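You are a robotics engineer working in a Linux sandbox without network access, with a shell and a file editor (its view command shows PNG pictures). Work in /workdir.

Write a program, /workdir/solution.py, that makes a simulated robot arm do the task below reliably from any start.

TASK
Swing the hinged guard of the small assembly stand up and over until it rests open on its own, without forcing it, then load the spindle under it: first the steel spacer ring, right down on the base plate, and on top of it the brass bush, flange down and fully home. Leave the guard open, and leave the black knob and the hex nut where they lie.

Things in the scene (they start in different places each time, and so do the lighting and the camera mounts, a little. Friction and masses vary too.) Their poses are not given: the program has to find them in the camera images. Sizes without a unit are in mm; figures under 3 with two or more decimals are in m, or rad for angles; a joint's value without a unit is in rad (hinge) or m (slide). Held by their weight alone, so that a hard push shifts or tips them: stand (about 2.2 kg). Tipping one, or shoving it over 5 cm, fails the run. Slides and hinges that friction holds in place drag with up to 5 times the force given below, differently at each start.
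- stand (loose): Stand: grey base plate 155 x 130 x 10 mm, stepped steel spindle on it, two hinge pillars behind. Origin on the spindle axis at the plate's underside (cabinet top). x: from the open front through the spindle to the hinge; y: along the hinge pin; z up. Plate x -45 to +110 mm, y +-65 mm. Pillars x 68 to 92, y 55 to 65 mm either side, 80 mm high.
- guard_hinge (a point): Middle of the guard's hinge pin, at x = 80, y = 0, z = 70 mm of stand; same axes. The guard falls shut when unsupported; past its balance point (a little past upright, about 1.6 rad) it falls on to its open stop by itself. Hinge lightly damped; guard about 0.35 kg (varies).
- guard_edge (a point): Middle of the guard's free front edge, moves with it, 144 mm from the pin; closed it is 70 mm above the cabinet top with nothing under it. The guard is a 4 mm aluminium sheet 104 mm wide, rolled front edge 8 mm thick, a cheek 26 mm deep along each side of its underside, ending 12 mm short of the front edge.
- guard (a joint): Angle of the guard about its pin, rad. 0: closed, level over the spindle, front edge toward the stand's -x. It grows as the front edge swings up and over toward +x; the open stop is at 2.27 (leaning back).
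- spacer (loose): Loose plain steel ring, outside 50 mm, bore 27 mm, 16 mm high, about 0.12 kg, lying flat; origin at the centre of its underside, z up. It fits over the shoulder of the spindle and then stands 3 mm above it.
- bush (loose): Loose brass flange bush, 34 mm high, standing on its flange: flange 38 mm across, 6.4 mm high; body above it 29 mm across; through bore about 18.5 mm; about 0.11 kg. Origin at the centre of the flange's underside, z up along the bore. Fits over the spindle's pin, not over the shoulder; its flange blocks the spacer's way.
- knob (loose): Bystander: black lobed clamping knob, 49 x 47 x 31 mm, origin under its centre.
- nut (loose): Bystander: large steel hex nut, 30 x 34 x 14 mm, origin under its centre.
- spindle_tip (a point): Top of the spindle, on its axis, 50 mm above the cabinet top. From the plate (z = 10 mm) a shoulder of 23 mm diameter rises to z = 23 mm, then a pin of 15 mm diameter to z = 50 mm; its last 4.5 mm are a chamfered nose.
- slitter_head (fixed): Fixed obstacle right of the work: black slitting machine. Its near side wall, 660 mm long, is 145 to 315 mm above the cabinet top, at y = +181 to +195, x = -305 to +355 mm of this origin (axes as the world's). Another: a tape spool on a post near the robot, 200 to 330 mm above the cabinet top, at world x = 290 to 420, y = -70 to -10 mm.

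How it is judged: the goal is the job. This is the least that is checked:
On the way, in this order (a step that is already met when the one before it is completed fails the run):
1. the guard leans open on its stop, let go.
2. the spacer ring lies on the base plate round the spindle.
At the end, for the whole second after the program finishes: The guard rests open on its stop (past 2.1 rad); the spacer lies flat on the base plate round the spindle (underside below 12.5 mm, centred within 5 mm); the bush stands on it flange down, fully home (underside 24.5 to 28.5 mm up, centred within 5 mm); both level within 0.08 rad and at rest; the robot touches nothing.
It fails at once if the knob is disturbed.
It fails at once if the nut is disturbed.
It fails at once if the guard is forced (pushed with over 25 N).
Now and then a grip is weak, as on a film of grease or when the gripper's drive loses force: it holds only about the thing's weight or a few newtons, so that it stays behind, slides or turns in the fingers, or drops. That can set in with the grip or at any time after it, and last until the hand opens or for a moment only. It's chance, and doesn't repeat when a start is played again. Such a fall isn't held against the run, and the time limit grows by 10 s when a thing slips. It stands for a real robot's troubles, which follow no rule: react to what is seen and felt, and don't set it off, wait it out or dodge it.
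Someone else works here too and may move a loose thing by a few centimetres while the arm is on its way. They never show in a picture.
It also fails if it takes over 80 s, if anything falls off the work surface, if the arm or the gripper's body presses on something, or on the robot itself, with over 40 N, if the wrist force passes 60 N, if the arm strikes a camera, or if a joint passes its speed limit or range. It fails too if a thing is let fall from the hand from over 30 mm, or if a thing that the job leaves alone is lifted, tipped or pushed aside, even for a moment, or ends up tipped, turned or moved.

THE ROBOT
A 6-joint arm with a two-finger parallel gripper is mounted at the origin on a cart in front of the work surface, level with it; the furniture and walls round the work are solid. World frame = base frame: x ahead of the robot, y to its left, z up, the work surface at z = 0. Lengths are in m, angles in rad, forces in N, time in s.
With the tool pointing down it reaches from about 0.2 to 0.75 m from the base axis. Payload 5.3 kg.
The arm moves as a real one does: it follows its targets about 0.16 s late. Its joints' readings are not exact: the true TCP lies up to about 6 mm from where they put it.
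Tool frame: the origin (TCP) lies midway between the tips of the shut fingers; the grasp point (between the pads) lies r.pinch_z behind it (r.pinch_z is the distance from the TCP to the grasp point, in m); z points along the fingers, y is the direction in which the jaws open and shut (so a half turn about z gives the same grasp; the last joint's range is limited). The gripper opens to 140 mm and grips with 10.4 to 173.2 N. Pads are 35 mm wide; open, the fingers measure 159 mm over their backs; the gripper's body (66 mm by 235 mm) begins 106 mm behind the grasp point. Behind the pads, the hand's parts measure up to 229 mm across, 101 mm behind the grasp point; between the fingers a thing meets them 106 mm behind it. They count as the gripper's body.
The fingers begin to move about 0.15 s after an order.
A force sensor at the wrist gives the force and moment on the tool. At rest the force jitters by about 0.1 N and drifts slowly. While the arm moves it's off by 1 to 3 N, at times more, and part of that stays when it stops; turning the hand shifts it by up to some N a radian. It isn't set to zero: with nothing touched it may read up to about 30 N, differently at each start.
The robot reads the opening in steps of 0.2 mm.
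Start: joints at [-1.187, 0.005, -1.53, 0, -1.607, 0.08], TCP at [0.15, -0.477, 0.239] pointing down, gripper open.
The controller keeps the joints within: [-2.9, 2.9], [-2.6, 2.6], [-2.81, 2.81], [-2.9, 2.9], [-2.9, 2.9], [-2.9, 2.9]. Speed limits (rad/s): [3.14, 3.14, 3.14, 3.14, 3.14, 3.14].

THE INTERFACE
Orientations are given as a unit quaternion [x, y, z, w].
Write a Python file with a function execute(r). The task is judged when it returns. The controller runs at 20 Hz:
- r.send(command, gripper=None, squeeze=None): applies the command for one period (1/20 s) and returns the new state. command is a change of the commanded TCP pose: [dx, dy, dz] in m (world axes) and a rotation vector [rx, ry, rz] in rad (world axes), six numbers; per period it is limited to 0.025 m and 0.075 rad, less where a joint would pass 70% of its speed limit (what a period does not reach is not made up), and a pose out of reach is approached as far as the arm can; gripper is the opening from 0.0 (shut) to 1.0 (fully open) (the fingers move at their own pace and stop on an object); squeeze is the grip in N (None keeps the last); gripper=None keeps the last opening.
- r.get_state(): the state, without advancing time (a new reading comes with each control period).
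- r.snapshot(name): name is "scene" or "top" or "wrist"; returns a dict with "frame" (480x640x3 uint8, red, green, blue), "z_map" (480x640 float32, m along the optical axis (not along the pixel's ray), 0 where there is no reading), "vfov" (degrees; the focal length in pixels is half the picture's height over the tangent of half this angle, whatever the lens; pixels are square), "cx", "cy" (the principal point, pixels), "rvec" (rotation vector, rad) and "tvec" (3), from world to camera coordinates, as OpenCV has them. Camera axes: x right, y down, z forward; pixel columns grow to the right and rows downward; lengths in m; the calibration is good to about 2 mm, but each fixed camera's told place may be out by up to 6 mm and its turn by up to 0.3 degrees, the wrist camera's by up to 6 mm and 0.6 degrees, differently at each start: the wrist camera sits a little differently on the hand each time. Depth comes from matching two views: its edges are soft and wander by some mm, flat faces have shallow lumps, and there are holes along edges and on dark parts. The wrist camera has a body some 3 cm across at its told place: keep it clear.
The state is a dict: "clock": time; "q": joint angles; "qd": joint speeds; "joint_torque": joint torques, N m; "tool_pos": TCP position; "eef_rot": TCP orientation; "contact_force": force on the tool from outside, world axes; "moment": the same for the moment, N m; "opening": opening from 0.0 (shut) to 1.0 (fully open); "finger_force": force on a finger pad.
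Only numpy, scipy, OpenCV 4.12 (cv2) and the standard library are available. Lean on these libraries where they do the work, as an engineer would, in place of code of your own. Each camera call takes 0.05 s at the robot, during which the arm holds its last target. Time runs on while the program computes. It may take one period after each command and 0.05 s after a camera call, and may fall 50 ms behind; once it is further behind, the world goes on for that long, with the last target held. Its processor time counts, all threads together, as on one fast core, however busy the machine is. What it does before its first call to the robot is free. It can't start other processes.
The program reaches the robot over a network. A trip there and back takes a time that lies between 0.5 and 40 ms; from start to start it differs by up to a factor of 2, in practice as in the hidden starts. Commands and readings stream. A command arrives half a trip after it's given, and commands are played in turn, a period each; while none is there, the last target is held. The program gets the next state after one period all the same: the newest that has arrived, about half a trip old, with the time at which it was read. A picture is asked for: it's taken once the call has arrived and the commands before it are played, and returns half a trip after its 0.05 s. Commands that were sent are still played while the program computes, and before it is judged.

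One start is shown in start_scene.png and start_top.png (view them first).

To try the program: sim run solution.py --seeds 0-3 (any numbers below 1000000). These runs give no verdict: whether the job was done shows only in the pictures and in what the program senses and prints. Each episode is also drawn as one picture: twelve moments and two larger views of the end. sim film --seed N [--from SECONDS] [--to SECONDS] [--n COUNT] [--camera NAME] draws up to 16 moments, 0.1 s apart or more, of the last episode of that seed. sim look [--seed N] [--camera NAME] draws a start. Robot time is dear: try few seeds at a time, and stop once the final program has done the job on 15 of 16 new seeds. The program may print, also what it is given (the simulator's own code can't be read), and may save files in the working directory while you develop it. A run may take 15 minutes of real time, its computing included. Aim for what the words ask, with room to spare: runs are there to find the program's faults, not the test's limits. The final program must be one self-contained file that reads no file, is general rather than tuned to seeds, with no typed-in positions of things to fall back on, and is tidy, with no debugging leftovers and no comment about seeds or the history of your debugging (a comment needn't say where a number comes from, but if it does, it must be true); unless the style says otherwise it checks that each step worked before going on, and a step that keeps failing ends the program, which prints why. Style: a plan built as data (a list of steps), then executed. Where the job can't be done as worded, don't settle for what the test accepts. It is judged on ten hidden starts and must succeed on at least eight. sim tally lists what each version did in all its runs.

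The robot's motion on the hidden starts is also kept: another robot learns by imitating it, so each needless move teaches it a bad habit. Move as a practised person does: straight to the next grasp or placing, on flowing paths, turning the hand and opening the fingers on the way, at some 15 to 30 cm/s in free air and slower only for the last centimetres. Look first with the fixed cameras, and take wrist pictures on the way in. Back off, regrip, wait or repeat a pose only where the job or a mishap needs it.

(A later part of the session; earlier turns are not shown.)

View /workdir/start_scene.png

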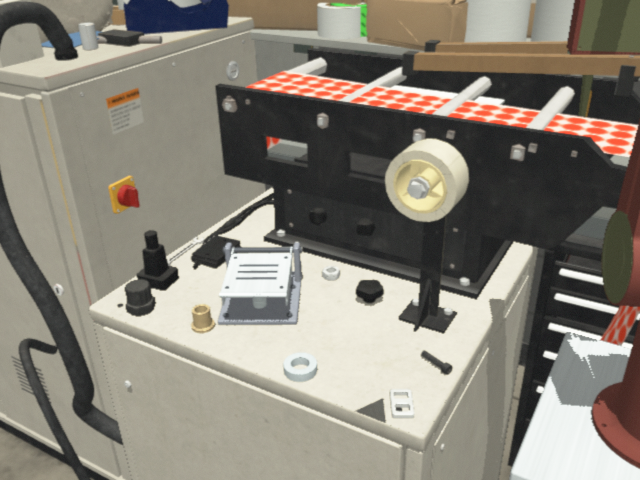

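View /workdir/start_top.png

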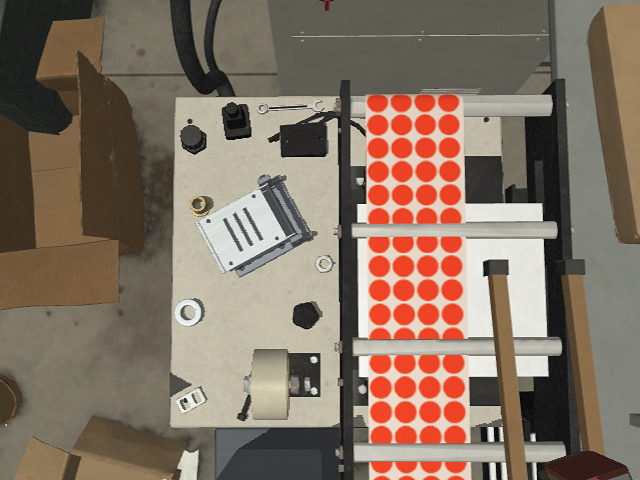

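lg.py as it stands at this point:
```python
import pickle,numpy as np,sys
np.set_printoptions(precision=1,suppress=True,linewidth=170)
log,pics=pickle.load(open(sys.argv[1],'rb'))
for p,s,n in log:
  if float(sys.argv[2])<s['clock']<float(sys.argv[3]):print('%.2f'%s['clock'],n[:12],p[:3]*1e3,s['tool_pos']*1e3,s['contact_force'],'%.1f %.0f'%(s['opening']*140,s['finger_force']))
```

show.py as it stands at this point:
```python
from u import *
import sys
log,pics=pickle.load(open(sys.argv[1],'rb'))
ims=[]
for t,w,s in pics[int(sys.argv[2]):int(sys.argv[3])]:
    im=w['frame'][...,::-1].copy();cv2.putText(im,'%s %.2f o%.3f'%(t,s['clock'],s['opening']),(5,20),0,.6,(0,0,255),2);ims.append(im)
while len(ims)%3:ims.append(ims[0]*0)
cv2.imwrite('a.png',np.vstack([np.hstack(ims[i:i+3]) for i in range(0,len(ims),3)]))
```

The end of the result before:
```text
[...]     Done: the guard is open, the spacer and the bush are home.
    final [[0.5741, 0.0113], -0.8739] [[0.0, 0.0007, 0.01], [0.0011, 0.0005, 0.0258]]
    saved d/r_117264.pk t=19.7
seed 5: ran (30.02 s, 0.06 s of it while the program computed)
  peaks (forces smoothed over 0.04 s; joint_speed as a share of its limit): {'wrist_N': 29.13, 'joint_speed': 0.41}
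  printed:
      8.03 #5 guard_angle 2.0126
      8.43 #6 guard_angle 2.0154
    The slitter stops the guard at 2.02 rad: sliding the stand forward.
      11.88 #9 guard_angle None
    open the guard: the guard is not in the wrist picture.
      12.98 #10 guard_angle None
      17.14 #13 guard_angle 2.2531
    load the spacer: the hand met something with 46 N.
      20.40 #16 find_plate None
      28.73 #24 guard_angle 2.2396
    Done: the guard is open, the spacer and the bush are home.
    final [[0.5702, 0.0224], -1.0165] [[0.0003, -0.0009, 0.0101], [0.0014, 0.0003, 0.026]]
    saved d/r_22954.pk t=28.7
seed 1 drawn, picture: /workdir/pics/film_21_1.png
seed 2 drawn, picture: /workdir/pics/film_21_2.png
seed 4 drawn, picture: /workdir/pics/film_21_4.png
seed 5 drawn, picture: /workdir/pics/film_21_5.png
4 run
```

```bash
cd /workdir; python3 lg.py d/r_22954.pk 9.3 12.2; python3 lg.py d/r_22954.pk 16.8 21;  python3 show.py d/r_22954.pk 5 17; sim film --seed 5 --from 9.5 --to 19 --n 16
```

View /workdir/a.png

```text
9.32 draw_stand_f [599.6 -34.5  52.1] [601.4 -30.   72.8] [  6.5 -16.   -0.7] 8.1 0
9.38 draw_stand_f [599.6 -34.7  47.1] [599.5 -31.1  67.1] [  4.6 -16.1  -2.9] 8.1 0
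9.43 draw_stand_f [599.6 -35.   42.1] [598.9 -32.1  61.7] [  2.9 -16.5  -3.3] 8.1 0
9.47 draw_stand_f [599.5 -35.2  38.5] [600.3 -32.8  56.7] [  4.1 -17.9  -2.3] 8.1 0
9.53 draw_stand_f [599.5 -35.3  36.5] [601.9 -33.4  52.2] [  5.  -17.6  -3.3] 8.1 0
9.57 draw_stand_f [598.8 -34.1  36. ] [602.7 -33.9  47.9] [  5.1 -18.1  -2.7] 8.1 0
9.62 draw_stand_f [598.1 -32.9  35.5] [602.3 -34.2  43.9] [  5.7 -17.6  -2.7] 8.1 0
9.68 draw_stand_f [597.3 -31.7  35. ] [601.3 -34.   40.9] [  5.7 -17.7  -2.2] 8.1 0
9.72 draw_stand_f [596.6 -30.5  34.5] [600.3 -33.6  38.7] [  6.2 -17.   -2.8] 8.1 0
9.78 draw_stand_f [595.8 -28.7  34.4] [599.2 -33.3  37.1] [  5.5 -18.   -2. ] 8.1 0
9.82 draw_stand_f [594.9 -26.9  34.4] [598.1 -33.1  35.5] [  4.7 -17.4  -2.1] 8.1 0
9.88 draw_stand_f [594.1 -25.   34.4] [596.7 -32.6  34. ] [  4.6 -17.7  -2.3] 8.1 0
9.93 draw_stand_f [593.2 -23.2  34.4] [595.3 -31.4  32.5] [  5.1 -17.   -2.1] 8.1 0
9.97 draw_stand_f [592.4 -21.4  34.3] [593.9 -29.7  31. ] [  4.8 -17.4  -1.8] 8.1 0
10.03 draw_stand_f [591.5 -19.6  34.3] [593.4 -28.1  30.3] [  6.8 -21.9   1.5] 8.1 2
10.07 draw_stand_f [590.7 -17.8  34.3] [592.7 -26.1  30.3] [  6.8 -21.8   0.8] 8.1 2
10.12 draw_stand_f [589.8 -16.   34.3] [591.8 -24.   30.5] [  7.2 -20.4  -0.8] 8.1 2
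10.18 draw_stand_f [589.  -14.2  34.2] [590.7 -21.7  30.6] [  6.3 -20.1  -2.4] 8.1 2
10.22 draw_stand_f [588.1 -12.4  34.2] [589.7 -19.5  30.8] [  6.7 -20.1  -4.8] 8.1 2
10.28 draw_stand_f [587.3 -10.6  34.2] [588.8 -17.3  31.1] [  6.1 -20.4  -6. ] 8.1 1
10.32 draw_stand_f [586.4  -8.7  34.2] [588.  -15.2  31.4] [  6.1 -19.5  -4.5] 8.1 1
10.38 draw_stand_f [585.6  -6.9  34.1] [587.3 -13.1  31.8] [  5.7 -19.9  -4.8] 8.1 1
10.43 draw_stand_f [584.7  -5.1  34.1] [586.7 -11.1  32.3] [  6.1 -18.5  -3.7] 8.1 1
10.47 draw_stand_f [583.9  -3.3  34.1] [586.2  -9.2  32.7] [  6.8 -19.5  -3.8] 8.1 1
10.53 draw_stand_f [583.   -1.5  34.1] [585.5  -7.3  33. ] [  6.1 -19.8  -4.3] 8.1 1
10.57 draw_stand_f [582.2   0.3  34.1] [584.6  -5.5  33.1] [  6.2 -19.6  -5.2] 8.1 1
10.62 draw_stand_f [581.3   2.1  34. ] [583.7  -3.6  33.1] [  6.4 -19.1  -5.4] 8.1 2
10.68 draw_stand_f [580.5   3.9  34. ] [582.9  -1.9  33.2] [  6.4 -20.4  -5.4] 8.1 2
10.72 draw_stand_f [580.4   4.1  34. ] [582.1  -0.1  33.2] [  7.1 -20.2  -5.5] 8.1 2
10.78 settle [580.4   4.1  34. ] [581.4   1.4  33.2] [  6.7 -20.2  -5.7] 8.1 2
10.82 draw_stand_f [581.9   1.5  35.2] [580.8   2.7  33.2] [  5.8 -18.8  -5.4] 8.1 2
10.88 draw_stand_f [583.9  -1.9  36.8] [580.8   3.2  33.3] [  5.1 -19.6  -3.3] 8.1 1
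10.93 draw_stand_f [585.1  -3.9  37.7] [580.8   3.2  33.2] [  5.  -19.4  -3.4] 8.1 1
10.97 draw_stand_f [585.8  -5.1  41.7] [581.3   2.6  33.6] [  3.3 -16.5  -3. ] 8.1 0
11.03 draw_stand_f [585.8  -5.1  48.8] [583.5   1.4  35.6] [  5.7 -16.4  -1.9] 8.1 0
11.07 draw_stand_f [585.7  -5.   56.2] [584.7   0.   38.7] [  6.2 -16.6  -2.4] 8.1 0
11.12 draw_stand_f [585.6  -4.8  63.7] [584.7  -1.1  42.5] [  5.8 -17.4  -4.1] 8.1 0
11.18 draw_stand_f [585.5  -4.6  70.7] [584.6  -2.   47.6] [  5.2 -16.8  -4.2] 8.1 0
11.28 resting_angl [585.2  -3.5  78.2] [585.5  -3.   61.1] [  4.5 -17.   -2.3] 8.1 0
11.33 resting_angl [584.7  -1.3  85.5] [585.6  -2.9  65.9] [  6.3 -21.2  -2.5] 8.1 0
11.38 resting_angl [583.9   1.8  92.6] [585.6  -1.9  71.3] [  3.2 -18.1  -6.4] 8.1 0
11.43 resting_angl [583.1   5.   99.7] [586.7  -0.8  79.2] [  6.4 -18.5  -0.5] 3.4 0
11.48 resting_angl [582.4   8.3 106.8] [584.7   0.2  86.7] [  3.4 -17.6  -0.8] 1.3 0
11.53 resting_angl [581.6  11.5 113.9] [583.    2.   93.7] [  4.5 -18.4  -1.5] 0.5 0
11.58 resting_angl [580.8  14.7 121. ] [582.1   4.5 100.7] [  5.8 -15.4  -2. ] 0.5 0
11.63 resting_angl [580.   17.9 128.1] [581.1   7.3 107.6] [  5.4 -16.1  -0.3] 0.5 0
11.68 resting_angl [579.2  21.2 135.2] [580.1  10.3 114.6] [  4.9 -17.4  -0.3] 0.5 0
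11.73 resting_angl [578.6  23.9 141.3] [579.1  13.2 121.5] [  3.1 -15.3  -2.8] 0.5 0
11.78 resting_angl [578.   26.2 146.3] [578.3  16.2 128.4] [  1.8 -15.5  -1.5] 0.5 0
11.83 resting_angl [577.6  27.9 150.1] [578.6  19.3 134.9] [  2.8 -15.7  -0. ] 0.5 0
11.93 recover_guar [576.7  29.8 154. ] [580.6  25.3 145.5] [  5.2 -13.9  -1. ] 0.5 0
11.98 recover_guar [575.5  31.7 158.4] [580.5  27.4 149.1] [  3.6 -13.7  -2.6] 0.5 0
12.03 recover_guar [574.2  33.7 162.8] [579.7  29.1 152.5] [  3.2 -14.4  -1.1] 0.5 0
12.08 recover_guar [573.   35.7 167.3] [578.4  30.7 156. ] [  4.4 -12.9  -1.5] 0.5 0
12.13 recover_guar [571.8  37.6 171.7] [576.1  31.8 158.7] [  5.1 -13.7  -0.3] 0.5 0
12.18 recover_guar [570.5  39.6 176.1] [573.1  32.7 160.9] [  3.2 -15.8  -1.9] 0.5 0
16.84 resting_angl [612.8 -22.3 168. ] [631.3 -49.3 169.1] [  2.1 -13.3  -2.9] 0.5 0
16.89 resting_angl [607.5 -13.9 166.9] [626.5 -42.  167.6] [  2.9 -13.3  -2. ] 0.5 0
16.94 resting_angl [602.2  -5.5 165.8] [621.5 -34.2 166.4] [  2.5 -12.6  -1.4] 0.5 0
16.99 resting_angl [597.    2.9 164.6] [616.5 -26.1 165.3] [  4.5 -12.4   0.7] 0.5 0
17.04 resting_angl [592.7   9.9 163.7] [611.4 -17.9 164.2] [  3.4 -12.8  -0. ] 0.5 0
17.09 resting_angl [589.2  15.5 163. ] [606.4  -9.8 163.1] [  3.8 -12.8  -0.1] 0.5 0
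17.19 pick [583.1  21.2 160.5] [598.1   3.9 161.2] [  3.5 -13.   -2.4] 0.5 0
17.24 pick [574.6  27.1 155.7] [595.    8.5 160.4] [  4.8 -13.8  -0.8] 0.5 0
17.29 pick [563.7  32.9 149. ] [590.7  13.  158.8] [  4.9 -15.4   1.4] 0.5 0
17.34 pick [552.9  38.8 142.3] [584.4  19.1 155.6] [  3.  -14.9   0.5] 7.0 0
17.39 pick [542.1  44.6 135.6] [577.1  25.9 151.8] [  1.8 -12.9   0.6] 19.0 0
17.44 pick [531.3  50.5 128.9] [569.1  32.8 147.8] [  3.6 -13.    1.2] 32.9 0
17.49 pick [520.5  56.3 122.2] [559.6  38.8 142.6] [  3.4 -14.1   1.3] 47.4 0
17.54 pick [509.6  62.2 115.5] [549.2  44.6 136.5] [  3.1 -15.    0.1] 61.1 0
17.59 pick [498.8  68.  108.9] [538.3  50.1 129.9] [  3.  -16.4  -0.1] 66.8 0
17.64 pick [488.5  73.6 102.4] [527.3  55.6 123.3] [  2.  -15.8  -1.2] 69.0 0
17.69 pick [479.4  78.6  96.8] [516.3  61.1 116.6] [  3.1 -16.   -3.8] 69.7 0
17.74 pick [471.5  82.8  92. ] [505.6  66.6 110.1] [  5.2 -15.5  -4.9] 69.9 0
17.85 pick [463.9  86.5  84.2] [486.6  77.1  98.6] [  1.9 -17.3  -3.6] 70.0 0
17.90 pick [457.4  89.5  76.9] [480.7  79.7  94.8] [  4.9 -17.3  -2. ] 70.0 0
17.95 pick [451.9  92.1  70.7] [474.2  81.7  89.9] [  4.5 -18.6  -1.8] 70.0 0
18.00 pick [447.4  94.2  65.7] [468.1  84.5  84. ] [  5.1 -16.6  -1.7] 70.0 0
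18.05 pick [444.   95.9  61.8] [462.2  87.4  78. ] [  5.5 -15.5  -1.2] 70.0 0
18.10 pick [441.6  97.   59.1] [457.   90.   72.4] [  5.3 -16.1  -2.7] 70.0 0
18.20 pick [440.2  97.6  53.5] [449.4  93.7  64.2] [  4.1 -17.3  -1.1] 70.0 0
18.25 pick [439.6  97.7  46.1] [447.   94.9  60.9] [  4.3 -16.8  -2.3] 70.0 0
18.30 pick [438.9  97.8  38.6] [445.3  95.8  57.2] [  3.4 -16.7  -2.4] 70.0 0
18.35 pick [438.4  98.   32.1] [444.2  96.6  52.8] [  3.9 -16.3  -1. ] 70.0 0
18.40 pick [438.   98.1  27.2] [443.3  97.2  47.6] [  4.7 -17.5  -0.9] 70.0 0
18.45 pick [437.9  98.1  22.2] [442.2  97.6  41.6] [  5.6 -18.4  -2.1] 70.0 0
18.50 pick [437.8  98.1  17.2] [441.2  97.8  35.5] [  6.2 -18.8  -2.6] 70.0 0
18.55 pick [437.8  98.1  12.2] [440.4  97.9  29.7] [  6.2 -17.1  -3.7] 70.0 0
18.60 pick [437.7  98.1   7.6] [439.7  97.9  24. ] [  5.9 -17.   -2.7] 70.0 0
18.65 pick [437.7  98.1   4.7] [439.3  97.9  18.5] [  4.6 -17.5  -3.3] 70.0 0
18.70 pick [437.7  98.1   3.5] [438.8  97.9  13.5] [  5.7 -16.4  -3.4] 70.0 0
18.75 settle [437.7  98.1   3.5] [438.4  97.8   9.4] [  5.5 -17.7  -3.4] 70.0 0
18.80 settle [437.7  98.1   3.5] [438.   97.8   6.6] [  5.2 -17.   -3.2] 70.0 0
18.85 grip [437.7  98.1   3.5] [437.9  97.8   4.9] [  4.9 -17.1  -2.9] 70.0 0
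18.90 grip [437.7  98.1   3.5] [437.9  97.8   4. ] [  4.7 -17.1  -2.7] 70.0 0
18.95 grip [437.7  98.1   3.5] [437.9  97.8   3.5] [  5.1 -17.   -2.4] 70.0 0
19.00 grip [437.7  98.1   3.5] [437.9  97.8   3.3] [  5.  -17.1  -2.3] 63.6 0
19.05 grip [437.7  98.1   3.5] [437.9  97.9   3.1] [  5.6 -16.8  -2.4] 51.5 1
19.10 grip [437.7  98.1   3.5] [438.   97.9   3.1] [  5.  -17.1  -0.3] 49.6 30
19.15 grip [437.7  98.1   3.5] [438.   97.9   3.1] [  5.  -17.1  -0.3] 49.6 30
19.20 carry [437.7  98.1   6.8] [437.9  97.9   3.1] [  5.  -17.1  -0.2] 49.6 30
19.25 carry [437.7  98.1  13.3] [437.9  97.9   3.1] [  5.  -17.1  -0.3] 49.6 30
19.30 carry [437.7  98.1  20.8] [437.9  97.9   3.1] [  5.6 -16.9  -0.6] 49.6 30
19.35 carry [437.7  98.1  28.1] [436.   97.3   4.1] [  5.2 -16.8  -7.2] 49.6 30
19.40 carry [440.3  96.6  34.2] [434.   96.6   8.1] [  2.6 -17.8  -5. ] 49.6 30
19.45 carry [445.6  93.6  39.1] [434.3  96.3  14.4] [  2.6 -16.8  -3.4] 49.6 30
19.50 carry [453.3  89.1  42.6] [436.8  95.6  21.4] [  2.7 -16.   -4.8] 49.6 30
19.55 carry [461.5  84.4  45.7] [441.4  94.   28.4] [  3.7 -15.6  -5.7] 49.6 30
19.60 carry [469.8  79.7  48.9] [448.3  91.5  35.7] [  4.1 -15.3  -2.8] 49.6 30
19.65 carry [478.   74.9  52.1] [456.   88.2  41.5] [  4.8 -14.9  -3.5] 49.6 30
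19.70 carry [486.2  70.2  55.3] [463.7  84.2  46.1] [  4.1 -15.2  -4.1] 49.6 30
19.75 carry [494.4  65.5  58.5] [471.5  79.8  50. ] [  5.3 -17.4  -4.1] 49.6 30
19.80 carry [502.6  60.8  61.6] [479.5  75.2  53.5] [  5.9 -15.8  -3.8] 49.6 30
19.85 carry [510.8  56.   64.8] [487.2  72.4  56.7] [-4.6 28.8 -6. ] 49.6 30
19.90 carry [487.2  72.4  61.1] [494.6  70.3  59.6] [ 10.  -18.5  -3.9] 49.6 30
19.95 carry [487.2  72.4  67.6] [498.8  68.3  62. ] [ 11.4 -20.9  -3. ] 49.6 30
20.00 carry [487.2  72.4  75.1] [496.7  68.6  62.6] [  5.2 -18.8  -7.1] 49.6 30
20.05 carry [487.2  72.4  82.4] [494.   69.8  65.4] [  4.8 -16.8  -4.4] 49.6 30
20.10 carry [489.1  71.2  87.4] [490.8  70.3  69.1] [  4.1 -17.4  -3.5] 49.6 30
20.15 carry [492.9  68.9  90. ] [488.8  70.6  73.1] [ 10.7 -11.7  -7.4] 49.6 30
20.20 carry [498.4  65.6  89.9] [488.7  70.5  77.7] [  4.4 -18.   -2.9] 49.6 30
20.25 carry [505.1  61.5  87. ] [489.8  70.   82. ] [  2.6 -16.   -4.8] 49.6 30
20.30 carry [512.6  56.9  82.1] [494.2  68.5  86. ] [  3.  -15.2  -2.1] 49.6 30
20.35 carry [519.5  52.7  77.5] [500.1  65.9  87.4] [  6.1 -17.3  -1.4] 49.6 30
20.45 carry [527.9  47.6  76. ] [508.8  58.1  83.2] [  4.  -17.5  -4. ] 49.6 30
20.50 carry [536.3  42.4  74.5] [513.6  54.9  80.6] [  4.2 -16.1  -3.8] 49.6 30
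20.55 carry [544.7  37.2  73. ] [520.   51.2  78.4] [  3.9 -16.   -3.5] 49.6 30
20.60 carry [552.3  32.6  71.7] [527.1  47.   76.6] [  4.8 -16.1  -3.9] 49.6 30
20.65 carry [558.5  28.7  70.6] [534.6  42.5  74.9] [  4.8 -18.8  -5. ] 49.6 30
20.70 carry [563.3  25.8  69.7] [542.   38.   73.4] [  5.7 -19.7  -5.6] 49.6 30
20.75 carry [566.8  23.6  69.1] [548.7  33.8  72.1] [  5.9 -18.6  -5.4] 49.6 30
20.80 carry [568.9  22.3  68.7] [554.6  30.2  70.9] [  4.3 -18.5  -5. ] 49.6 30
20.90 carry [570.1  21.7  65.3] [563.2  25.1  69.1] [  6.  -18.2  -3.7] 49.6 30
20.95 carry [570.3  21.7  61.3] [565.8  23.7  68. ] [  6.1 -18.2  -2.1] 49.6 30
picture: /workdir/pics/part_1_5.png
```

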